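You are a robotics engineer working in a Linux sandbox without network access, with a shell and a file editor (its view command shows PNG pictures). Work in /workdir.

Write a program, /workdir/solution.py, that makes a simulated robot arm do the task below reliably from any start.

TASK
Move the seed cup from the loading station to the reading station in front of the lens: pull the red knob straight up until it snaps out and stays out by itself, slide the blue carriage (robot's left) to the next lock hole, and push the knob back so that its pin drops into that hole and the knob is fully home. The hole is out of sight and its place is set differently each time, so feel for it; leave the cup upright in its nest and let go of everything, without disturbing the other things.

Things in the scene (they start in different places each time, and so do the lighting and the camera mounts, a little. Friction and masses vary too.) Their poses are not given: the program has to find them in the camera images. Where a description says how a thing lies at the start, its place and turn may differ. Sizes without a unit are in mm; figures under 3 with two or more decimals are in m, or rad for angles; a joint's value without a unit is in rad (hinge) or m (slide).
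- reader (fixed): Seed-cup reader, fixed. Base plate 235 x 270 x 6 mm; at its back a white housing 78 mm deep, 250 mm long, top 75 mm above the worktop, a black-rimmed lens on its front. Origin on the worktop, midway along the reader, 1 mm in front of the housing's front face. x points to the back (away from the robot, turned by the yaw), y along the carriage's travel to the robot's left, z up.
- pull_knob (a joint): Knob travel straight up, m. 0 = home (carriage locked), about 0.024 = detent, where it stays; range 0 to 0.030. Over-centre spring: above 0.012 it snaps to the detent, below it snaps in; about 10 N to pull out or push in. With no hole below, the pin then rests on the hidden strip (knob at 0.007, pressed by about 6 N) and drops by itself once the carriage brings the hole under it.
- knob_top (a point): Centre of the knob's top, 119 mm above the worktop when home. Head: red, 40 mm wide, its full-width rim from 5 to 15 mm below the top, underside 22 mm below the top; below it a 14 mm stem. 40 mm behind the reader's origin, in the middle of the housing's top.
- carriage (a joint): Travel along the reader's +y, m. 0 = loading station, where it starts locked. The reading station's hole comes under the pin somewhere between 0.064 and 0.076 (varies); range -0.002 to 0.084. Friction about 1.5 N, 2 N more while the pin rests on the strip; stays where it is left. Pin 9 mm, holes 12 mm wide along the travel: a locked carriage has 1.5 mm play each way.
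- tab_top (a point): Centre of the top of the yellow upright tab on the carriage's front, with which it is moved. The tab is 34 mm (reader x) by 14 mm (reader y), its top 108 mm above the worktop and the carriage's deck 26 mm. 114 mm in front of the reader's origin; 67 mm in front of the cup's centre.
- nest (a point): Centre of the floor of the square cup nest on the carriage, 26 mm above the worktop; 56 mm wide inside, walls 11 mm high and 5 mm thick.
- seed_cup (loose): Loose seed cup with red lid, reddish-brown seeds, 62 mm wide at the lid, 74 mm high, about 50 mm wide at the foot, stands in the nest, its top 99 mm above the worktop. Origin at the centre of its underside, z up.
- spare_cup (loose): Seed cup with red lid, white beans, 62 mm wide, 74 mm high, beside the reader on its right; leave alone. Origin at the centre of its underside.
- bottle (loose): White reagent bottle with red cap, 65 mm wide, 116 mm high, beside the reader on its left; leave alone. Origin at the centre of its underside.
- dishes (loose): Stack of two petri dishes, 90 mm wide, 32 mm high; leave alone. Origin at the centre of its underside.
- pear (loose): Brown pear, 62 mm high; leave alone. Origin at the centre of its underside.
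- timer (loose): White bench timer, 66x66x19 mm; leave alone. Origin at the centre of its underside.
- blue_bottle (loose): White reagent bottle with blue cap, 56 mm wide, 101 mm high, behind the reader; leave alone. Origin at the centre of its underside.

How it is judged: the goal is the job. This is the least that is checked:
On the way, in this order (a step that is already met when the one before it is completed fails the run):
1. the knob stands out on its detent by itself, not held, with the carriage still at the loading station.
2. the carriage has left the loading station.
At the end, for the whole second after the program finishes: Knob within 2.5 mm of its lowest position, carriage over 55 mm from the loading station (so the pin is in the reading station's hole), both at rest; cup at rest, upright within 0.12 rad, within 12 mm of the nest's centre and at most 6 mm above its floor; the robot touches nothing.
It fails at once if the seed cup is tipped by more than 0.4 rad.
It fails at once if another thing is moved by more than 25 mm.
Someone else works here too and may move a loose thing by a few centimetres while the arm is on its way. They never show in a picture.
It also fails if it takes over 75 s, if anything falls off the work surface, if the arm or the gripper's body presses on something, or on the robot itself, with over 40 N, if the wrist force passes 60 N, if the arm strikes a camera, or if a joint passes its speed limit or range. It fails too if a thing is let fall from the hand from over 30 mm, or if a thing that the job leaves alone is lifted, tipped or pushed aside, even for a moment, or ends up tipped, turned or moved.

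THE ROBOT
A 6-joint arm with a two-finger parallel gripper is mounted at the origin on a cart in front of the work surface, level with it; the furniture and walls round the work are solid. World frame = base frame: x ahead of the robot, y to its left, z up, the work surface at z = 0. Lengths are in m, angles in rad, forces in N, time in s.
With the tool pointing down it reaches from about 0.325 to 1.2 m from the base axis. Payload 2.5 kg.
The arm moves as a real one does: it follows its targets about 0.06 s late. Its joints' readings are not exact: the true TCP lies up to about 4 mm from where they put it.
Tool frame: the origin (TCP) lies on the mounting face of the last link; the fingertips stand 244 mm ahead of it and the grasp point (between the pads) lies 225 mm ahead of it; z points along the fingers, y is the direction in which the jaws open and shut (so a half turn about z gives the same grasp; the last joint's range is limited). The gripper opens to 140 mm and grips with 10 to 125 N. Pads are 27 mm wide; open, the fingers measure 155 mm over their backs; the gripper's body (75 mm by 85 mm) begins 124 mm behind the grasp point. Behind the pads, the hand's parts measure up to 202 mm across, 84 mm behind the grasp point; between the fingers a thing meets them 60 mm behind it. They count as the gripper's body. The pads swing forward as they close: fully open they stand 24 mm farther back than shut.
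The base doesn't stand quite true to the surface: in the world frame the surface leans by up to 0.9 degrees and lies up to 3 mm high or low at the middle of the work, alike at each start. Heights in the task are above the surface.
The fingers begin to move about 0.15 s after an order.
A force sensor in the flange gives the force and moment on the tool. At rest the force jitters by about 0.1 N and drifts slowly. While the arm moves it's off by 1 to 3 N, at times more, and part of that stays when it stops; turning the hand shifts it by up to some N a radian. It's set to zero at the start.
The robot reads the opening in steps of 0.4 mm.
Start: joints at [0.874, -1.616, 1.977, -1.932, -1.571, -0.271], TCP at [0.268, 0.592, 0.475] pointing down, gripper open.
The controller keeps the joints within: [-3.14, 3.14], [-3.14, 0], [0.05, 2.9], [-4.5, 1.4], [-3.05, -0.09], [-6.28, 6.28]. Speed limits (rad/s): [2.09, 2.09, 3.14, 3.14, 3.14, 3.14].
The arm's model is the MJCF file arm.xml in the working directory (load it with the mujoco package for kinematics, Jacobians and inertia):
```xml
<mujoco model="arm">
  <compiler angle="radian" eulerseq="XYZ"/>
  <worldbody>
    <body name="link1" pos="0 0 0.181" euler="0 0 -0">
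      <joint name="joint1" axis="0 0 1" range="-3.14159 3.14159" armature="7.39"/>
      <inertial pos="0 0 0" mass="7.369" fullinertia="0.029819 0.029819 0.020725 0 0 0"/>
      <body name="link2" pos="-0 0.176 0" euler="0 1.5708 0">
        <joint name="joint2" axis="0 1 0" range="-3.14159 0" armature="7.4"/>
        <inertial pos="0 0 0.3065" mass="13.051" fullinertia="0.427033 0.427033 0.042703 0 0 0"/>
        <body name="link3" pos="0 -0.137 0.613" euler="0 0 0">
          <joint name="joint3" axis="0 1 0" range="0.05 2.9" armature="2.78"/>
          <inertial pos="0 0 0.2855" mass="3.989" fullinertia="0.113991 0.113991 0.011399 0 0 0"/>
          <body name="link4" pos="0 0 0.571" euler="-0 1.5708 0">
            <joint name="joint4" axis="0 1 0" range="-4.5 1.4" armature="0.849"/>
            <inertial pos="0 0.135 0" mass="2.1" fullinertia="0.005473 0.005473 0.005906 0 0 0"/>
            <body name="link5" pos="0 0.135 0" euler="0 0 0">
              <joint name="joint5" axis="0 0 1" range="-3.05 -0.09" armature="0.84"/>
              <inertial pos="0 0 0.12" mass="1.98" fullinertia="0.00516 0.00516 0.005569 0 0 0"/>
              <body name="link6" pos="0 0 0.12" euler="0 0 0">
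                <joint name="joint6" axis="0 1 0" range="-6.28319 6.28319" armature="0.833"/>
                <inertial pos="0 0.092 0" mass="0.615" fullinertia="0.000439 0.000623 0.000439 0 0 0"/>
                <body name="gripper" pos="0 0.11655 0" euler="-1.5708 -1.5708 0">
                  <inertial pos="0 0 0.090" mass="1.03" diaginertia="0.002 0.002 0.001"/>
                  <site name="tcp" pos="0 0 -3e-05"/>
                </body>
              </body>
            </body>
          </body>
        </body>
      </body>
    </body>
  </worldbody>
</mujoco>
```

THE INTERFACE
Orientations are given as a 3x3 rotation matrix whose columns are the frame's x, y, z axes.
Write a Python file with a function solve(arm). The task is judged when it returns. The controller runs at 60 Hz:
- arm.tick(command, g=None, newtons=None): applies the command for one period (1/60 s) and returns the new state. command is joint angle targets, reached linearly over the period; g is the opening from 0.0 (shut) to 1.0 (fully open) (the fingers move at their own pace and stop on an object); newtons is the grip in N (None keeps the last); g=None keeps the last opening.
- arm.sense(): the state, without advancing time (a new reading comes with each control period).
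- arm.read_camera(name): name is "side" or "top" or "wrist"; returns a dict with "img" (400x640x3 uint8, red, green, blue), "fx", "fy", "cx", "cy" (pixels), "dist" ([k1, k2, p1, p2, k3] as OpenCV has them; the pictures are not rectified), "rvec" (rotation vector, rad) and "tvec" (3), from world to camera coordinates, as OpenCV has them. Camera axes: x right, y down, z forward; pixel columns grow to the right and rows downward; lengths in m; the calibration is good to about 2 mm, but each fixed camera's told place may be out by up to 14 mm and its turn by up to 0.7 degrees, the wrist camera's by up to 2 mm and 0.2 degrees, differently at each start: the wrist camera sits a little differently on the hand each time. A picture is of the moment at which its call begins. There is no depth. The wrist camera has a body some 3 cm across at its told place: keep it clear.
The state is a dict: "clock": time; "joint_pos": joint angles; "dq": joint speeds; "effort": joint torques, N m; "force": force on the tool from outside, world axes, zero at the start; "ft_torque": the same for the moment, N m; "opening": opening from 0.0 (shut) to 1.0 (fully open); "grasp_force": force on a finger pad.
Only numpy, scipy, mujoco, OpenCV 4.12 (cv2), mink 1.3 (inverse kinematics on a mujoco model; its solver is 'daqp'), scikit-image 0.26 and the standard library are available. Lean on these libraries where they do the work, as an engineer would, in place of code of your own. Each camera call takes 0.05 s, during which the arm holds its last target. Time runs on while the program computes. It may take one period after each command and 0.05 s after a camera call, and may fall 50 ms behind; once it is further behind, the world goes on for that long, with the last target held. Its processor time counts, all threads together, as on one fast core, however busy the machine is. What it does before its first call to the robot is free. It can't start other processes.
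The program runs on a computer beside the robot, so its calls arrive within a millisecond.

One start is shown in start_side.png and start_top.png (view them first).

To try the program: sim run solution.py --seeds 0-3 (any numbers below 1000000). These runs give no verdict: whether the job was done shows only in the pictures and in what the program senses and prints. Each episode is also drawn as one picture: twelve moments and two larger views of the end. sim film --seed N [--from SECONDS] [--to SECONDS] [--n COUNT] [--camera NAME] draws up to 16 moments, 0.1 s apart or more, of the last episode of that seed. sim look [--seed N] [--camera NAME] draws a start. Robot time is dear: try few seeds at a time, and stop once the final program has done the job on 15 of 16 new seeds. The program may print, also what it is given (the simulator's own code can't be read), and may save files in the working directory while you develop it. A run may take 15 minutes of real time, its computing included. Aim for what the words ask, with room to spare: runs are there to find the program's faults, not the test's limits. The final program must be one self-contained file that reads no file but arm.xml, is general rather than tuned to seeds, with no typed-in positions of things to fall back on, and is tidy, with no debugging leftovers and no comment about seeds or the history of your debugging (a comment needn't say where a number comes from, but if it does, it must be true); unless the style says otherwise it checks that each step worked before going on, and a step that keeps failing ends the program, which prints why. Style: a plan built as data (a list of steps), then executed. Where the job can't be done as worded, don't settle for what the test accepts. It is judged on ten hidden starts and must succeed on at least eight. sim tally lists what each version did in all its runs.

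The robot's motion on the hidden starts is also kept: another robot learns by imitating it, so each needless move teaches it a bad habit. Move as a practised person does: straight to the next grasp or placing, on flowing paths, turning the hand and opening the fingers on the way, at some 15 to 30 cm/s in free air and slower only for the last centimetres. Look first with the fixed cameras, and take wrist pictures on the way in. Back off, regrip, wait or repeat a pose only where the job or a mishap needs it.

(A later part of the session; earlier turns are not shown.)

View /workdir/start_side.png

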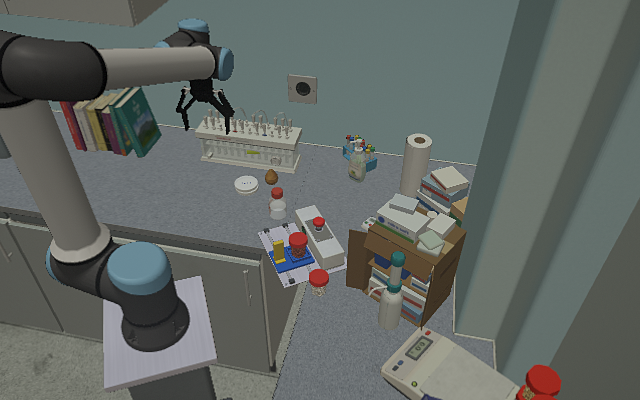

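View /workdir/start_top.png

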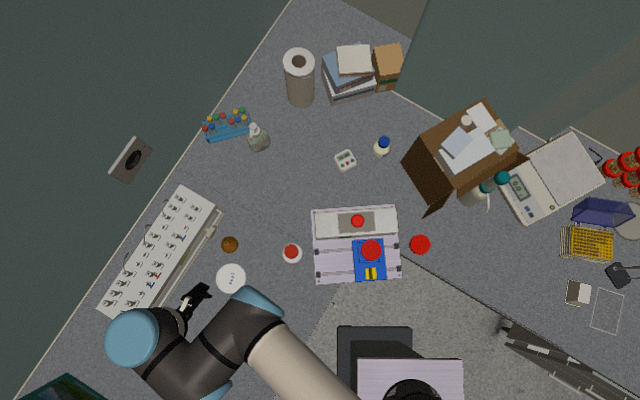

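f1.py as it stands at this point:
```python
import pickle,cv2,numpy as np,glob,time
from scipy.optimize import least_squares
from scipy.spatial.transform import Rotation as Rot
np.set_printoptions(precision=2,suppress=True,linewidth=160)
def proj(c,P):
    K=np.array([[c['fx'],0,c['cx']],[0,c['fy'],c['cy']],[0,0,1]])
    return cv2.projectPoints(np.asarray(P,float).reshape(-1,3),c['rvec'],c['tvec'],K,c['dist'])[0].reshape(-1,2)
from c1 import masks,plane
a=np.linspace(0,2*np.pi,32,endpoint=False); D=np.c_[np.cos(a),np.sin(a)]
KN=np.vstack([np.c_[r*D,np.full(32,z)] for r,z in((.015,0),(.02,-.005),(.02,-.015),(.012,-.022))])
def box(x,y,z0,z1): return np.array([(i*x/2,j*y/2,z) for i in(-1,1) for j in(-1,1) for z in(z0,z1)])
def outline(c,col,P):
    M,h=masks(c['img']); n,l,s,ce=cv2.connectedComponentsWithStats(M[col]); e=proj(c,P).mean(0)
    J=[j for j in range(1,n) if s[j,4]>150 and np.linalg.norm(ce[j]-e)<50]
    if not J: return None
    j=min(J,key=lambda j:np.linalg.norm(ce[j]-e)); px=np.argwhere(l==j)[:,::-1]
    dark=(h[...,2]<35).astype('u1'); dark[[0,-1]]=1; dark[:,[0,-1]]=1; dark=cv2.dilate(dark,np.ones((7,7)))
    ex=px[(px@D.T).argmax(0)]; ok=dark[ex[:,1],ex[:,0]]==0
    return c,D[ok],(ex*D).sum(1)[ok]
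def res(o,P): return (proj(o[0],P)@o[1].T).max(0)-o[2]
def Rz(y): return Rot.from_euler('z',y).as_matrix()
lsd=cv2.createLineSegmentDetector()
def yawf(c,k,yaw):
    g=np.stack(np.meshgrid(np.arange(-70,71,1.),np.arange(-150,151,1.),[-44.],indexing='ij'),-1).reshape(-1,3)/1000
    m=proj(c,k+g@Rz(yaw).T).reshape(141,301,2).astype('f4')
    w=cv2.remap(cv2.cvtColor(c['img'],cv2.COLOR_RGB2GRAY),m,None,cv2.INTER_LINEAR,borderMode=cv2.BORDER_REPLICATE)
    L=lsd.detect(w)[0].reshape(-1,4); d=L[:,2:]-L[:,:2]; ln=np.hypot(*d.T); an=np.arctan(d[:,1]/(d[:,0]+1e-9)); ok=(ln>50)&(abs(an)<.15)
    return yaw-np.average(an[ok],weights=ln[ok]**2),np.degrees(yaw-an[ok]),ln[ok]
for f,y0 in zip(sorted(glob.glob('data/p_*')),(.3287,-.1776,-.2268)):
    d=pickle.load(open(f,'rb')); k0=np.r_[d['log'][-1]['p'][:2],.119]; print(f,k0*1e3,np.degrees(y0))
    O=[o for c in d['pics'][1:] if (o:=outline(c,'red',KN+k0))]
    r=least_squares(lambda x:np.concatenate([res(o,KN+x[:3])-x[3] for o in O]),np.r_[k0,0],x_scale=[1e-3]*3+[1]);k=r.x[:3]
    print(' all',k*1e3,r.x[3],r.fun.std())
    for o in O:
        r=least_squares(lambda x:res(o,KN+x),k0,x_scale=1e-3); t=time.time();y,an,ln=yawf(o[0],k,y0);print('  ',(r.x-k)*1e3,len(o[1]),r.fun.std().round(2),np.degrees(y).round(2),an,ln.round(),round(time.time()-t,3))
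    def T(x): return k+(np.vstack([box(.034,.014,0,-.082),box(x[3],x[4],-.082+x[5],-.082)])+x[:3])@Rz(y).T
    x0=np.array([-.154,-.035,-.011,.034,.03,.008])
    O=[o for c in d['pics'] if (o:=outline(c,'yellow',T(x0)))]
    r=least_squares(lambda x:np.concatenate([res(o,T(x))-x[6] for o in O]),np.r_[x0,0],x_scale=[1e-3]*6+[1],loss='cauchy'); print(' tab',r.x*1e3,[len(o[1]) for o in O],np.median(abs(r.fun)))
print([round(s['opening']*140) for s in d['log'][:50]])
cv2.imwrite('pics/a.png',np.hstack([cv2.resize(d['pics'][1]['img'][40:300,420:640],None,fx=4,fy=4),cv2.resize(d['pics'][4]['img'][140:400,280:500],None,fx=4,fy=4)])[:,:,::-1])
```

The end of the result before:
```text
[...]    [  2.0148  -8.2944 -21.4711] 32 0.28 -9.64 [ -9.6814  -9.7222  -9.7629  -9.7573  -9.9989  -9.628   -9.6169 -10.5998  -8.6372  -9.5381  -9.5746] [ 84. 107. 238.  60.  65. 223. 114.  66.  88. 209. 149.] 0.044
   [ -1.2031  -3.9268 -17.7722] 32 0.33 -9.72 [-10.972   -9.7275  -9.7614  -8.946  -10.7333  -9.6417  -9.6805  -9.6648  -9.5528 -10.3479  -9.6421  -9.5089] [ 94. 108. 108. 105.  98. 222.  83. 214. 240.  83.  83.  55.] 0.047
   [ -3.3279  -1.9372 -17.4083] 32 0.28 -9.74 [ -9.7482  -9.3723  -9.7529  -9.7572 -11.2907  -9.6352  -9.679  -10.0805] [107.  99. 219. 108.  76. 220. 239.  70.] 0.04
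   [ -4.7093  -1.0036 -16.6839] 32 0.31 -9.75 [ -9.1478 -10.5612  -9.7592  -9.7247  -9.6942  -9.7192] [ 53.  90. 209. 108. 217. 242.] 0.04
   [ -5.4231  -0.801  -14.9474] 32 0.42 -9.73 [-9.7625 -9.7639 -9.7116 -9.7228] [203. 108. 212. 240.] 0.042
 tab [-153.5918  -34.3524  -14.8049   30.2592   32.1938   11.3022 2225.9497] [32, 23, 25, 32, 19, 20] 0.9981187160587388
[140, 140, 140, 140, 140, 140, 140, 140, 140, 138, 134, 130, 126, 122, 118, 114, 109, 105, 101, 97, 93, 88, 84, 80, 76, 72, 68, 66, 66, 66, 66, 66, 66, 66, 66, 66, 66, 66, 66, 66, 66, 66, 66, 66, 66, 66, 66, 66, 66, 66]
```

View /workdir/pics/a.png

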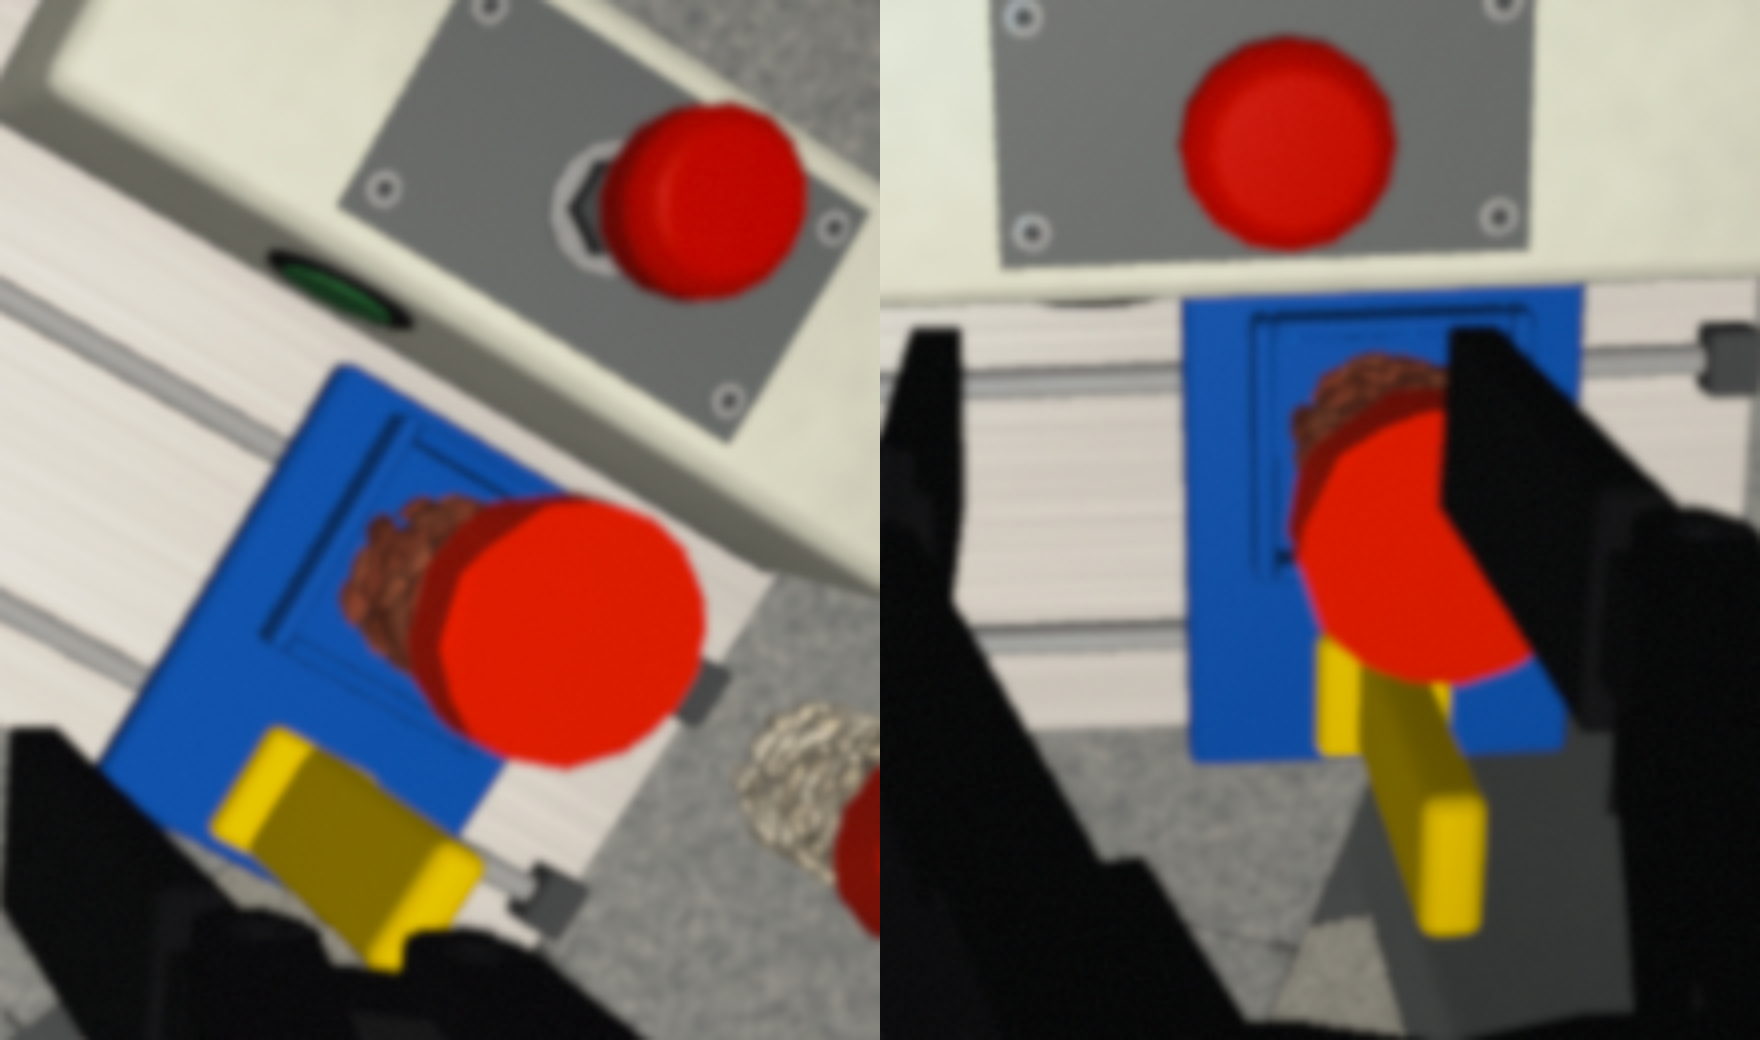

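```bash
cd /workdir; python - <<'E'
s=open('f1.py').read()
s=s.replace("M,h=masks(c['img']);","M,h=masks(c['img']); R_,G,B=c['img'].astype('f4').transpose(2,0,1); M=dict(red=((R_-np.maximum(G,B)>.33*R_+8)).astype('u1'),yellow=((np.minimum(R_,G)-B>.3*R_+12)&(G>.65*R_)).astype('u1'));")
s=s.replace("t=time.time();y,an,ln=yawf(o[0],k,y0);","y,an,ln=yawf(o[0],k,y0);").replace(",an,ln.round(),round(time.time()-t,3)","")
s=s.replace("    for o in O:\n","    for o in O:\n        r=least_squares(lambda x:res(o,KN+np.r_[x[:2],k[2]])-x[2],np.r_[k[:2],0],x_scale=[1e-3,1e-3,1]);print('    xy',(r.x[:2]-k[:2])*1e3,r.x[2].round(2),end='')\n")
open('f2.py','w').write(s)
E
python f2.py
```

```text
data/p_567.pkl [567.8276 227.6483 119.    ] 18.833122725950158
 all [579.6709 208.7769 121.9114] 1.3994626951392364 0.4894889346033872
    xy [0.3595 0.5811] 1.41   [  5.2972 -12.2863 -19.9436] 32 0.31 22.29
    xy [0.198  0.1969] 1.33   [  1.9886  -8.3292 -17.5968] 32 0.33 22.31
    xy [ 0.0505 -0.0401] 1.4   [ -0.1717  -6.3333 -17.4472] 32 0.37 22.25
    xy [-0.0757 -0.1152] 1.36   [ -1.5338  -4.4539 -15.4995] 32 0.35 22.2
    xy [-0.095  -0.1688] 1.35   [ -2.1559  -3.2909 -13.1587] 32 0.41 22.17
    xy [-0.2516 -0.1392] 1.55   [ -2.5883  -3.0264 -11.7621] 32 0.48 22.23
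 tab [-156.3005  -31.9655  -14.5183   26.891    30.0272    7.6219 4137.6619] [16, 23, 19, 20] 1.4764796454933844
data/p_616.pkl [616.7482 159.9233 119.    ] -10.17573044152342
 all [605.9626 154.8048 124.3333] 1.6025490756298237 0.4754245428072809
    xy [0.0232 0.3564] 1.35   [  3.4526 -11.1488 -18.0094] 32 0.47 -7.38
    xy [ 0.2078 -0.2247] 1.61   [  0.648   -8.9734 -20.5474] 32 0.35 -7.45
    xy [0.0132 0.0041] 1.45   [ -1.8973  -4.4494 -17.4927] 32 0.28 -7.49
    xy [0.0638 0.0155] 1.52   [ -3.3948  -2.3488 -17.1167] 32 0.32 -7.34
    xy [ 0.0021 -0.0527] 1.73   [ -4.7708  -1.2023 -16.94  ] 32 0.39 -7.37
    xy [-0.2238 -0.0064] 1.97   [ -5.4232  -0.7309 -15.0742] 32 0.41 -7.35
 tab [-152.6537  -34.5426  -14.2988   29.9507   32.2948   13.694  2407.0518] [11, 10, 26, 32, 19, 16] 0.8068854938252339
data/p_668.pkl [668.8385 165.9222 119.    ] -12.99468279356707
 all [662.3612 164.5991 122.9975] 1.194205833554681 0.724555337091747
    xy [0.6998 1.0787] 1.16   [  4.6634  -8.1997 -15.1981] 32 0.33 -9.58
    xy [0.5414 0.196 ] 1.15   [  1.5705  -5.5458 -14.3966] 32 0.27 -9.64
    xy [0.0297 0.1207] 1.02   [ -0.8765  -2.6673 -12.1899] 32 0.27 -9.74
    xy [-0.177 -0.067] 1.13   [ -2.4067  -1.478  -12.5612] 32 0.27 -9.69
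    xy [-0.2541 -0.2879] 1.29   [ -3.5511  -0.807  -12.5029] 32 0.44 -9.75
    xy [-0.5507 -0.4286] 1.44   [ -4.1265  -0.6405 -10.9098] 32 0.47 -9.73
 tab [-153.7238  -34.3724  -14.8054   29.6816   32.7546   12.4807 2295.893 ] [32, 23, 25, 32, 19, 20] 0.9986727327732772
[140, 140, 140, 140, 140, 140, 140, 140, 140, 138, 134, 130, 126, 122, 118, 114, 109, 105, 101, 97, 93, 88, 84, 80, 76, 72, 68, 66, 66, 66, 66, 66, 66, 66, 66, 66, 66, 66, 66, 66, 66, 66, 66, 66, 66, 66, 66, 66, 66, 66]
```

```bash
cd /workdir; cat > solution.py <<'E'
"""Move the seed cup from the reader's loading station to its reading station.

The knob is pulled out onto its detent, the carriage is slid to just short of
where the hole can be, the knob is pressed in so that its pin rides on the
strip, and the carriage is eased on until the pin is felt to catch in the hole.
PLAN, at the end of the file, lists the steps.  Units are m, rad, N and s.
"""
from collections import deque, namedtuple

import cv2
import mink
import mujoco
import numpy as np
from scipy.interpolate import BSpline
from scipy.optimize import least_squares
from scipy.spatial.transform import Rotation

cv2.setNumThreads(1)
norm = np.linalg.norm
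UP = np.array([0.0, 0.0, 1.0])

# The robot.
DT = 1 / 60
FINGER_LENGTH = 0.244
FULL_OPENING = 0.140
FREE_SPEED = 0.28
ACCELERATION = 0.9
BUMP_FORCE = 25.0
YIELD_RATE = 0.0008         # m/s per N by which the hand gives way to a side load
YIELD_DEADBAND = 1.5

# The reader.
KNOB_HEIGHT, TAB_HEIGHT, LID_HEIGHT = 0.119, 0.108, 0.099
HOUSING_HEIGHT, DECK_HEIGHT = 0.075, 0.026
KNOB_WIDTH, TAB_WIDTH, LID_WIDTH = 0.040, 0.014, 0.062
TAB_TO_KNOB, TAB_TO_CUP = 0.154, 0.067      # along the reader's x
KNOB_DETENT, KNOB_OVER_CENTRE, KNOB_ON_STRIP = 0.024, 0.012, 0.007
HOLE_NEAREST, HOLE_FARTHEST, PIN_PLAY = 0.064, 0.076, 0.0015

# The handling.
GRIP_DEPTH = 0.024          # of the fingertips below the top of what they hold
KNOB_OPENING, TAB_OPENING = 0.064, 0.040
SEARCH_START = HOLE_NEAREST - PIN_PLAY - 0.0035
SEARCH_END = HOLE_FARTHEST + PIN_PLAY + 0.005
SEARCH_SPEED = 0.015
CATCH_FORCE = 9.0


class Fault(Exception):
    """A step did not work."""


def about_z(angle):
    return Rotation.from_euler("z", angle).as_matrix()


def ease(share):
    share = np.clip(share, 0.0, 1.0)
    return share * share * (3 - 2 * share)


# ------------------------------------------------------------------- vision

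_ANGLES = np.linspace(0, 2 * np.pi, 32, endpoint=False)
COMPASS = np.c_[np.cos(_ANGLES), np.sin(_ANGLES)]


def turned_shape(*rings):
    return np.vstack([np.c_[r * COMPASS, np.full(len(COMPASS), z)] for r, z in rings])


def box_shape(length, width, low, high):
    return np.array([(i * length / 2, j * width / 2, z)
                     for i in (-1, 1) for j in (-1, 1) for z in (low, high)])


# Hull points of the parts, from the centre of each one's top.
KNOB_SHAPE = turned_shape((0.015, 0), (0.020, -0.005), (0.020, -0.015), (0.012, -0.022))
LID_SHAPE = turned_shape((LID_WIDTH / 2, 0), (LID_WIDTH / 2, -0.015))
_DECK = DECK_HEIGHT - TAB_HEIGHT
TAB_SHAPE = np.vstack([box_shape(0.034, TAB_WIDTH, _DECK, 0),
                       box_shape(0.032, 0.032, _DECK, _DECK + 0.008)])

# How far a part's silhouette reaches, in pixels, along each unhidden direction.
Outline = namedtuple("Outline", "view directions reach")


class View:
    """One picture with its calibration."""

    def __init__(self, shot):
        self.img = shot["img"]
        self.K = np.array([[shot["fx"], 0, shot["cx"]], [0, shot["fy"], shot["cy"]], [0, 0, 1]])
        self.dist, self.rvec, self.tvec = (np.asarray(shot[k], float)
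                                           for k in ("dist", "rvec", "tvec"))
        self.R = cv2.Rodrigues(self.rvec)[0]
        self.origin = -self.R.T @ self.tvec

    def project(self, points):
        return cv2.projectPoints(points, self.rvec, self.tvec, self.K, self.dist)[0][:, 0]

    def on_plane(self, pixel, height):
        flat = cv2.undistortPoints(np.reshape(pixel, (1, 1, 2)), self.K, self.dist)
        ray = self.R.T @ np.append(flat, 1.0)
        return self.origin + ray * (height - self.origin[2]) / ray[2]

    def regions(self, colour):
        """Label image, areas and centroids of the red or of the yellow regions."""
        r, g, b = (c.astype(np.int16) for c in cv2.split(self.img))
        if colour == "red":
            mask = (3 * (r - np.maximum(g, b)) > r + 24) & (3 * (g - b) < r - b)
        else:
            mask = (10 * (np.minimum(r, g) - b) > 3 * r + 120) & (3 * g > 2 * r)
        _, labels, stats, centres = cv2.connectedComponentsWithStats(mask.view(np.uint8))
        stats[0] = 0
        return labels, stats[:, cv2.CC_STAT_AREA], centres

    def spots(self, colour, height):
        """Place and width of each coloured region, taken as a disc at this height."""
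        _, areas, centres = self.regions(colour)
        for i in np.flatnonzero(areas > 30):
            place = self.on_plane(centres[i], height)
            depth = self.R[2] @ (place - self.origin)
            yield place, np.sqrt(4 * areas[i] / np.pi) * depth / self.K[0, 0]

    def outline(self, colour, points):
        """Outline of the region where these hull points are expected, or None."""
        expected = self.project(points)
        size = np.ptp(expected, axis=0).max()
        area = cv2.contourArea(cv2.convexHull(expected.astype(np.float32)))
        labels, areas, centres = self.regions(colour)
        miss = norm(centres - expected.mean(axis=0), axis=1)
        miss[(areas < 0.3 * area) | (areas > 1.8 * area)] = np.inf
        if miss.min() > size:
            return None
        region = (labels == miss.argmin()).view(np.uint8)
        hull = cv2.convexHull(cv2.findNonZero(region))[:, 0]
        extremes = hull[(hull @ COMPASS.T).argmax(axis=0)]
        # An edge against the black fingers or the picture's border is not the part's own.
        hidden = cv2.dilate(cv2.inRange(self.img, (0, 0, 0), (32, 32, 32)), np.ones((7, 7)),
                            borderType=cv2.BORDER_CONSTANT, borderValue=255)
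        own = hidden[extremes[:, 1], extremes[:, 0]] == 0
        if own.mean() < 0.4:
            return None
        return Outline(self, COMPASS[own], (extremes * COMPASS).sum(axis=1)[own])

    def housing_yaw(self, knob, yaw):
        """Refine the reader's yaw from the long edges in a 1 px/mm plan of the housing."""
        size = np.array([300, 140])
        plan_axes = about_z(yaw) @ np.array([[0, -1, 0], [-1, 0, 0], [0, 0, -1.0]])
        middle = 1000 * plan_axes.T @ (knob + (HOUSING_HEIGHT - KNOB_HEIGHT) * UP - self.origin)
        plan_K = np.diag([middle[2], middle[2], 1.0])
        plan_K[:2, 2] = size / 2 - middle[:2]
        maps = cv2.initUndistortRectifyMap(self.K, self.dist, plan_axes.T @ self.R.T, plan_K,
                                           size.tolist(), cv2.CV_32FC1)
        plan = cv2.remap(cv2.cvtColor(self.img, cv2.COLOR_RGB2GRAY), *maps, cv2.INTER_LINEAR,
                         borderMode=cv2.BORDER_REPLICATE)
        lines = cv2.createLineSegmentDetector(cv2.LSD_REFINE_STD, 0.6).detect(plan)[0]
        run = np.zeros((0, 2)) if lines is None else lines[:, 0, 2:] - lines[:, 0, :2]
        run = run[(abs(run[:, 0]) > 70) & (abs(run[:, 1]) < 0.3 * abs(run[:, 0]))]
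        if not len(run):
            return yaw
        return yaw - float(np.average(np.arctan(run[:, 1] / run[:, 0]), weights=run[:, 0] ** 2))


def overreach(outline, points):
    """Pixels by which the hull points' silhouette exceeds the outline, per direction."""
    return (outline.view.project(points) @ outline.directions.T).max(axis=0) - outline.reach


def locate(shape, outlines, guess, spread):
    """Place of a shape that best fits its outlines, given a guess and its spread per axis.

    Blur and rounded edges shrink an outline evenly, so that margin is fitted too.
    """
    spread = np.asarray(spread)

    def errors(x):
        points = shape + guess + x[:3] * spread
        return np.concatenate([overreach(o, points) - x[3] for o in outlines] + [x[:3]])

    fit = least_squares(errors, np.zeros(4), loss="soft_l1", ftol=1e-4, max_nfev=15)
    return guess + fit.x[:3] * spread


def find_reader(view):
    """Knob top, tab top and yaw: the knob, lid and tab that lie as they do on the reader."""
    reds = list(view.spots("red", (KNOB_HEIGHT + LID_HEIGHT) / 2))
    knobs = [p for p, width in reds if abs(width - KNOB_WIDTH) < 0.011]
    lids = [p for p, width in reds if abs(width - LID_WIDTH) < 0.012]
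    tabs = [p for p, width in view.spots("yellow", (TAB_HEIGHT + DECK_HEIGHT) / 2) if width < 0.06]

    def misfit(parts):
        knob, lid, tab = (p[:2] for p in parts)
        return (abs(norm(lid - tab) - TAB_TO_CUP) + abs(norm(knob - tab) - TAB_TO_KNOB)
                + abs(norm(knob - lid) - (TAB_TO_KNOB - TAB_TO_CUP)))

    best = min(((k, c, t) for t in tabs for c in lids if norm(c - t) < 2 * TAB_TO_CUP
                for k in knobs), key=misfit, default=None)
    if best is None or misfit(best) > 0.05:
        raise Fault("the reader with its cup is not to be seen from above")
    knob, lid, tab = best
    knob[2], tab[2] = KNOB_HEIGHT, TAB_HEIGHT
    yaw = view.housing_yaw(knob, np.arctan2(lid[1] - tab[1], lid[0] - tab[0]))
    return knob, tab, yaw


# ------------------------------------------------------------------- motion

def timed_path(corners, speed, last, last_speed):
    """One point per period along a spline that rounds the corners, slower over the last bit."""
    degree = min(3, len(corners) - 1)
    knots = np.r_[[0] * degree, np.linspace(0, 1, len(corners) - degree + 1), [1] * degree]
    points = BSpline(knots, np.array(corners), degree)(np.linspace(0, 1, 300))
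    along = np.r_[0, np.cumsum(norm(np.diff(points, axis=0), axis=1) + 1e-9)]
    bend = norm(np.gradient(np.gradient(points, along, axis=0), along, axis=0), axis=1)
    limit = np.where(along[-1] - along < last, last_speed, speed) ** 2
    limit = np.minimum(limit, ACCELERATION / (bend + 1e-9))
    limit[[0, -1]] = 0
    gain = 2 * ACCELERATION * along
    limit = np.minimum.accumulate(limit - gain) + gain
    limit = np.minimum.accumulate((limit + gain)[::-1])[::-1] - gain
    pace = np.sqrt(np.maximum(limit, 1e-12))
    times = np.r_[0, np.cumsum(2 * np.diff(along) / (pace[1:] + pace[:-1]))]
    reached = np.interp(np.arange(-4 * DT, times[-1] + 6 * DT, DT), times, along)
    reached = np.convolve(reached, np.ones(6) / 6, "valid")
    return np.column_stack([np.interp(reached, along, axis) for axis in points.T])


class Hand:
    """Drives the point between the shut fingertips, with the tool pointing down."""

    def __init__(self, arm):
        self.arm = arm
        self.joints = mink.Configuration(mujoco.MjModel.from_xml_path("arm.xml"))
        self.task = mink.FrameTask("tcp", "site", position_cost=1.0, orientation_cost=1.0)
        self.state = arm.sense()
        self.joints.update(self.state["joint_pos"])
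        pose = self.joints.get_transform_frame_to_world("tcp", "site").as_matrix()
        self.tip = pose[:3, 3] - FINGER_LENGTH * UP
        self.yaw = np.arctan2(pose[1, 0], pose[0, 0])
        self.ahead = np.zeros((0, 4))       # x, y, z and yaw still to be commanded
        self.order = {}
        self.readings = deque([self.state["force"]], maxlen=4)
        self.zero = np.zeros(3)

    @property
    def force(self):
        return np.mean(self.readings, axis=0) - self.zero

    @property
    def gap(self):
        return self.state["opening"] * FULL_OPENING

    def tare(self):
        self.zero = np.mean(self.readings, axis=0)

    def fingers(self, gap, newtons=None):
        self.order = dict(g=gap / FULL_OPENING, newtons=newtons)

    def look(self, camera):
        return View(self.arm.read_camera(camera))

    def tick(self):
        turn = mink.SO3.from_rpy_radians(np.pi, 0.0, self.yaw)
        self.task.set_target(
            mink.SE3.from_rotation_and_translation(turn, self.tip + FINGER_LENGTH * UP))
        for _ in range(2):
            change = mink.solve_ik(self.joints, [self.task], 1.0, "daqp", 1e-9)
            self.joints.integrate_inplace(change, 1.0)
        self.state = self.arm.tick(self.joints.q.copy(), **self.order)
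        self.readings.append(self.state["force"])

    def moving(self, *corners, yaw=None, speed=FREE_SPEED, last=0.0, last_speed=0.08):
        """Follow a path, handing back control after each period."""
        points = timed_path([self.tip, *corners], speed, last, last_speed)
        turn = 0.0 if yaw is None else yaw - self.yaw
        self.ahead = np.c_[points, self.yaw + turn * ease(np.linspace(0, 1.5, len(points)))]
        allowed = max(BUMP_FORCE, norm(self.force) + 10.0)
        while len(self.ahead):
            self.tip, self.yaw = self.ahead[0, :3].copy(), self.ahead[0, 3]
            self.ahead = self.ahead[1:]
            self.tick()
            if norm(self.force) > allowed:
                raise Fault("the hand met an unexpected force")
            yield

    def move(self, *corners, **how):
        for _ in self.moving(*corners, **how):
            pass

    def steer(self, goal, yaw):
        """Bend the rest of the path smoothly to a better-known goal."""
        periods = len(self.ahead)
        if periods:
            share = ease(np.arange(1, periods + 1) / min(periods, 24))
            self.ahead += np.outer(share, np.append(goal, yaw) - self.ahead[-1])

    def give_way(self, *axes):
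        """Shift the hand and the rest of its path so as to shed loads along these axes."""
        for axis in axes:
            load = self.force @ axis
            shift = axis * YIELD_RATE * DT * (load - np.clip(load, -YIELD_DEADBAND, YIELD_DEADBAND))
            self.tip = self.tip + shift
            self.ahead[:, :3] += shift


# ---------------------------------------------------------------- the steps

class Job:
    """What is known of the reader, and the steps; each raises Fault if it did not work."""

    def __init__(self, hand):
        self.hand = hand
        self.knob = None        # centre of the knob's top when home
        self.tab = None         # centre of the tab's top, where it is now
        self.loading = None     # the same at the loading station, once it has been gripped
        self.yaw = None
        self.knob_outlines = []

    @property
    def back(self):
        return about_z(self.yaw)[:, 0]

    @property
    def left(self):
        return about_z(self.yaw)[:, 1]

    @property
    def travel(self):
        return (self.tab - self.loading) @ self.left

    def sight_knob(self):
        """Refine the reader's place and yaw from a wrist picture of the knob at home."""
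        view = self.hand.look("wrist")
        outline = view.outline("red", KNOB_SHAPE + self.knob)
        if outline is not None:
            self.knob_outlines.append(outline)
            guess = np.append(self.knob[:2], KNOB_HEIGHT)
            rise = 0.005 if len(self.knob_outlines) > 1 else 0.001
            knob = locate(KNOB_SHAPE, self.knob_outlines, guess, (0.02, 0.02, rise))
            self.tab = self.tab + knob - self.knob
            self.knob = knob
            self.yaw = view.housing_yaw(knob, self.yaw)

    def knob_travel(self):
        """How far the knob stands out, by a wrist picture."""
        outline = self.hand.look("wrist").outline(
            "red", KNOB_SHAPE + self.knob + KNOB_OVER_CENTRE * UP)
        if outline is None:
            raise Fault("the knob is not in the wrist picture")
        home = KNOB_SHAPE + self.knob
        margin = np.mean([overreach(o, home).mean() for o in self.knob_outlines])
        fit = least_squares(lambda x: overreach(outline, home + x * UP) - margin,
                            [KNOB_OVER_CENTRE], loss="soft_l1", max_nfev=10)
        return fit.x[0]

    def survey(self):
        self.knob, self.tab, self.yaw = find_reader(self.hand.look("top"))

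    def reach_knob(self):
        hand = self.hand
        hand.fingers(KNOB_OPENING)
        above = self.knob + 0.075 * UP
        corners = [above, self.knob + 0.03 * UP, self.knob - GRIP_DEPTH * UP]
        look_at = [0.19, 0.055] if len(self.knob_outlines) < 2 else []
        for _ in hand.moving(*corners, yaw=self.yaw, last=0.02):
            if look_at and norm(hand.tip - self.knob) < look_at[0]:
                look_at.pop(0)
                self.sight_knob()
                if not look_at and not self.knob_outlines:
                    raise Fault("the knob is not in the wrist pictures")
                hand.steer(self.knob - GRIP_DEPTH * UP, self.yaw)

    def grip(self, width, newtons):
        """Shut the fingers, letting the hand centre itself on the part."""
        hand = self.hand
        hand.fingers(0.0, newtons)
        open_gap, held = hand.gap, 0
        for _ in range(90):
            hand.tick()
            if hand.gap > open_gap - 0.001:
                hand.tare()
            hand.give_way(self.left)
            on_part = abs(hand.gap - width) < 0.005 and hand.state["grasp_force"] > newtons / 2
            held = held + 1 if on_part else 0
            if held >= 4 and abs(hand.force @ self.left) < 4.0:
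                return
        raise Fault(f"no firm, centred grip; the fingers are {hand.gap * 1000:.0f} mm apart")

    def release(self, gap):
        hand = self.hand
        clear = min(hand.gap + 0.012, gap - 0.002)
        hand.fingers(gap)
        for _ in range(60):
            hand.tick()
            if hand.gap > clear:
                return
        raise Fault("the fingers do not open")

    def pull_knob(self):
        hand = self.hand
        for _ in hand.moving(hand.tip + KNOB_DETENT * UP, speed=0.06):
            hand.give_way(self.back, self.left)

    def check_knob(self, low, high):
        travel = self.knob_travel()
        if not low < travel < high:
            raise Fault(f"the knob stands {travel * 1000:.0f} mm out")

    def reach_tab(self):
        """Swing from the knob over the cup and down astride the tab."""
        hand = self.hand
        seen = self.loading is not None
        level = self.knob[2] + 0.028
        leave = np.append(hand.tip[:2], level) - (0.0 if seen else 0.055) * self.back
        corners = [leave, np.append(self.tab[:2], level + 0.01), self.tab + 0.012 * UP,
                   self.tab - GRIP_DEPTH * UP]
        for _ in hand.moving(*corners, last=0.015):
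            if seen:
                hand.fingers(TAB_OPENING)
            elif norm(hand.tip - self.tab) < 0.05:
                shape = TAB_SHAPE @ about_z(self.yaw).T
                outline = hand.look("wrist").outline("yellow", shape + self.tab)
                if outline is None:
                    raise Fault("the tab is not in the wrist picture")
                tab = locate(shape, [outline], self.tab, (0.01, 0.01, 0.0001))
                self.tab = tab - ((tab - self.knob) @ self.back + TAB_TO_KNOB) * self.back
                hand.steer(self.tab - GRIP_DEPTH * UP, self.yaw)
                seen = True

    def sliding(self, travel, speed):
        """Slide the held tab to this travel, yielding the resistance after each period."""
        hand = self.hand
        self.tab = hand.tip + GRIP_DEPTH * UP
        if self.loading is None:
            self.loading = self.tab
        for _ in hand.moving(hand.tip + (travel - self.travel) * self.left, speed=speed):
            hand.give_way(self.back, UP)
            self.tab = hand.tip + GRIP_DEPTH * UP
            yield -hand.force @ self.left

    def slide(self):
        for resistance in self.sliding(SEARCH_START, 0.12):
            if abs(resistance) > 15.0:
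                raise Fault("the carriage does not slide")

    def press_knob(self):
        """Press the knob with the shut fingertips until it snaps away from under them."""
        hand = self.hand
        top = self.knob + KNOB_DETENT * UP
        level = top[2] + 0.035
        corners = [np.append(hand.tip[:2], level), np.append(top[:2], level), top + 0.012 * UP,
                   self.knob + (KNOB_ON_STRIP - 0.004) * UP]
        peak = 0.0
        for _ in hand.moving(*corners, last=0.027, last_speed=0.035):
            if hand.tip[2] > self.tab[2]:
                hand.fingers(0.0, 40)
            if hand.tip[2] > top[2] + 0.004:
                hand.tare()
                peak = 0.0
            elif norm((hand.tip - top)[:2]) < 0.01:
                peak = max(peak, hand.force[2])
                if peak > 4.0 and hand.force[2] < 0.2 * peak:
                    return
        raise Fault("the knob did not snap in")

    def feel_for_hole(self):
        for resistance in self.sliding(SEARCH_END, SEARCH_SPEED):
            if resistance > CATCH_FORCE:
                return
        raise Fault("the pin did not catch in the hole")

    def withdraw(self):
        """Lift clear, to where the wrist camera has the knob in view."""
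        hand = self.hand
        hand.move(hand.tip + 0.07 * UP, hand.tip + 0.11 * UP + 0.06 * self.back)

    def back_off(self):
        """After a fault: let go and rise above everything on the reader."""
        hand = self.hand
        if self.knob is None:
            return
        if hand.state["grasp_force"] > 1.0 and hand.gap > 0.005:
            self.release(min(hand.gap + 0.024, FULL_OPENING))
        rise = self.knob[2] + KNOB_DETENT + 0.02 - hand.tip[2]
        if rise > 0.002:
            hand.move(hand.tip + rise * UP, speed=0.15)


# A step runs action(job, *args); after a fault the plan resumes at the step named by redo.
Step = namedtuple("Step", "name action args redo")
ATTEMPTS = 3
PLAN = [
    Step("find the reader", Job.survey, (), "find the reader"),
    Step("reach the knob", Job.reach_knob, (), "reach the knob"),
    Step("grip the knob", Job.grip, (KNOB_WIDTH, 40), "reach the knob"),
    Step("pull the knob", Job.pull_knob, (), "reach the knob"),
    Step("let go of the knob", Job.release, (KNOB_OPENING,), "let go of the knob"),
    Step("see that the knob stays out", Job.check_knob, (KNOB_OVER_CENTRE, np.inf), "reach the knob"),
    Step("reach the tab", Job.reach_tab, (), "reach the tab"),
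    Step("grip the tab", Job.grip, (TAB_WIDTH, 25), "reach the tab"),
    Step("slide up to the search", Job.slide, (), "reach the tab"),
    Step("let go of the tab", Job.release, (TAB_OPENING,), "let go of the tab"),
    Step("press the knob in", Job.press_knob, (), "press the knob in"),
    Step("return to the tab", Job.reach_tab, (), "return to the tab"),
    Step("grip the tab again", Job.grip, (TAB_WIDTH, 25), "return to the tab"),
    Step("feel for the hole", Job.feel_for_hole, (), "reach the tab"),
    Step("let go", Job.release, (TAB_OPENING,), "let go"),
    Step("withdraw", Job.withdraw, (), "withdraw"),
    Step("see that the knob is home", Job.check_knob, (-np.inf, KNOB_OVER_CENTRE), "press the knob in"),
]


def solve(arm):
    job = Job(Hand(arm))
    names = [step.name for step in PLAN]
    faults = dict.fromkeys(names, 0)
    index = 0
    while index < len(PLAN):
        step = PLAN[index]
        try:
            step.action(job, *step.args)
            index += 1
        except Fault as fault:
            faults[step.name] += 1
            print(f"Could not {step.name}: {fault}.")
            job.back_off()
            if faults[step.name] == ATTEMPTS:
                print("Giving up.")
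                return
            index = names.index(step.redo)
    print(f"Done: the carriage is locked {job.travel * 1000:.0f} mm from the loading station.")
E
cat > devtail.py <<'E'

import pickle,time as _t
class _P:
    def __init__(s,a): s.a=a; s.log=[]; s.pics=[]; s.job=None; s.name=''
    def sense(s): return s.a.sense()
    def tick(s,q,**k):
        r=s.a.tick(q,**k); h=s.job.hand; s.log.append(dict(r,q=q,tip=h.tip.copy(),zero=h.zero.copy(),yaw=s.job.yaw,name=s.name)); return r
    def read_camera(s,n):
        r=s.a.read_camera(n); s.pics.append(dict(r,cam=n,name=s.name)); return r
_solve=solve
def solve(arm):
    P=_P(arm); out=[]
    def wrap(st):
        def f(job,*a):
            P.job=job;P.name=st.name; st.action(job,*a)
        return st._replace(action=f)
    PLAN[:]=[wrap(s) for s in PLAN]
    kt=Job.knob_travel
    def kt2(s):
        v=kt(s); print('knob travel %.1f'%(v*1e3)); return v
    Job.knob_travel=kt2
    try: _solve(P)
    finally:
        j=P.job; tag='%d_%d'%(j.knob[0]*1e3,j.knob[1]*1e3); print(tag,'knob z %.1f yaw %.1f'%(j.knob[2]*1e3,np.degrees(j.yaw)), None if j.loading is None else ((j.loading-j.knob)@about_z(j.yaw)*1e3).round(1))
        pickle.dump(dict(log=P.log,pics=P.pics,knob=j.knob,yaw=j.yaw,loading=j.loading),open('data/r_%s.pkl'%tag,'wb'))
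E
cat > t1.py <<'E'
import pickle,glob,time,numpy as np
from solution import *
np.set_printoptions(precision=1,suppress=True)
for f in sorted(glob.glob('data/s?.pkl')+glob.glob('data/p_*')):
    d=pickle.load(open(f,'rb')); t=time.process_time(); k,tab,y=find_reader(View(d['top'])); print(f,k*1e3,(tab-k)@about_z(y)*1e3,np.degrees(y).round(2),round(time.process_time()-t,3))
    if 'pics' in d:
        class H:
            L=[d['pics'][2],d['pics'][5],d['pics'][6]]
            def look(s,n): return View(s.L.pop(0))
        j=Job(H()); j.knob,j.tab,j.yaw=k,tab,y
        for i in range(2):
            t=time.process_time(); j.sight_knob(); print('   ',j.knob*1e3,np.degrees(j.yaw).round(2),(j.tab-j.knob)@about_z(j.yaw)*1e3,round(time.process_time()-t,3))
        print(j.knob_travel())
A=lambda *a:[np.array(x)/1e3 for x in a]
for c,l,ls in[(A((40,0,119),(-15,0,147),(-114,-35,157),(-114,-35,120),(-114,-35,84)),.015,.08),(A((-114,24,84),(-114,24,178),(40,0,178),(40,0,155),(40,0,122)),.027,.035),(A((40,0,128),(40,0,147),(-114,24,157),(-114,24,120),(-114,24,84)),.015,.08)]:
    p=timed_path(c,.28,l,ls); print(np.c_[p[1:]*1e3,norm(np.diff(p,axis=0),axis=1)*6e4][::6])
E
python t1.py
```

```text
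data/p_567.pkl [567.5 227.3 119. ] [-153.2  -29.6  -11. ] 22.37 0.061
    [580.2 207.6 119. ] 22.3 [-153.2  -29.8  -11. ] 0.057
    [579.7 208.7 121.7] 22.16 [-153.1  -30.1  -11. ] 0.056
0.0006327574891081168
data/p_616.pkl [616.1 160.3 119. ] [-156.2  -31.6  -11. ] -7.22 0.014
    [606.3 152.3 119. ] -7.42 [-156.   -32.2  -11. ] 0.033
    [606.1 154.8 124.8] -7.39 [-156.1  -32.1  -11. ] 0.037
0.00018423556699563375
data/p_668.pkl [668.  166.6 119. ] [-156.7  -32.6  -11. ] -10.17 0.014
    [663.2 163.2 119. ] -9.73 [-157.   -31.4  -11. ] 0.029
    [662.5 164.6 123.3] -9.74 [-156.9  -31.4  -11. ] 0.035
0.0014040327523157918
data/s0.pkl [567.5 227.3 119. ] [-153.2  -29.6  -11. ] 22.37 0.015
data/s1.pkl [616.1 160.3 119. ] [-156.2  -31.6  -11. ] -7.22 0.014
data/s2.pkl [644.1 195.9 119. ] [-156.2  -31.3  -11. ] 9.96 0.015
data/s3.pkl [668.  166.6 119. ] [-156.7  -32.6  -11. ] -10.17 0.015
data/s4.pkl [606.1 157.  119. ] [-153.8  -31.2  -11. ] -1.08 0.015
data/s5.pkl [649.1 198.8 119. ] [-154.4  -32.3  -11. ] -7.98 0.015
[[  39.8   -0.   119.1    7.9]
 [  36.3   -0.   120.9   72.3]
 [  24.7   -0.4  126.3  164.9]
 [   4.7   -2.3  134.3  252.7]
 [ -21.3   -6.6  142.1  280. ]
 [ -48.1  -13.   146.9  280. ]
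 [ -74.6  -21.2  147.6  270.4]
 [ -95.8  -28.5  143.   194.3]
 [-107.6  -32.7  133.   155.6]
 [-112.9  -34.6  116.1  187.7]
 [-113.9  -35.   101.4  111.6]
 [-114.   -35.    92.8   80. ]
 [-114.   -35.    85.8   52.4]
 [-114.   -35.    84.     2.3]]
[[-114.    24.    84.2    9.7]
 [-113.9   24.    88.2   70.5]
 [-113.1   23.9  100.9  164.8]
 [-108.6   23.2  122.   250. ]
 [ -97.    21.4  144.7  250. ]
 [ -78.8   18.5  161.2  254.1]
 [ -54.1   14.7  171.2  279.2]
 [ -26.6   10.4  174.3  280. ]
 [   0.7    6.1  172.4  271.5]
 [  23.     2.7  167.   196. ]
 [  34.9    0.8  157.8  130. ]
 [  38.3    0.3  149.6   56.7]
 [  39.     0.2  145.8   35. ]
 [  39.5    0.1  142.4   35. ]
 [  39.7    0.   138.9   35. ]
 [  39.9    0.   135.4   35. ]
 [  40.     0.   131.9   35. ]
 [  40.     0.   128.4   35. ]
 [  40.     0.   124.9   35. ]
 [  40.     0.   122.2   14.1]]
[[  40.     0.   128.1    5.1]
 [  38.8    0.2  131.9   74.8]
 [  28.7    1.8  139.1  165. ]
 [   8.     5.   144.7  252.8]
 [ -19.     9.2  147.6  280. ]
 [ -46.7   13.5  147.9  280. ]
 [ -74.1   17.8  145.5  272.3]
 [ -96.1   21.2  138.8  199. ]
 [-108.2   23.1  127.4  163.9]
 [-113.1   23.9  110.7  170.1]
 [-113.9   24.    98.5   92.6]
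 [-114.    24.    90.3   79.7]
 [-114.    24.    84.6   30.3]]
```

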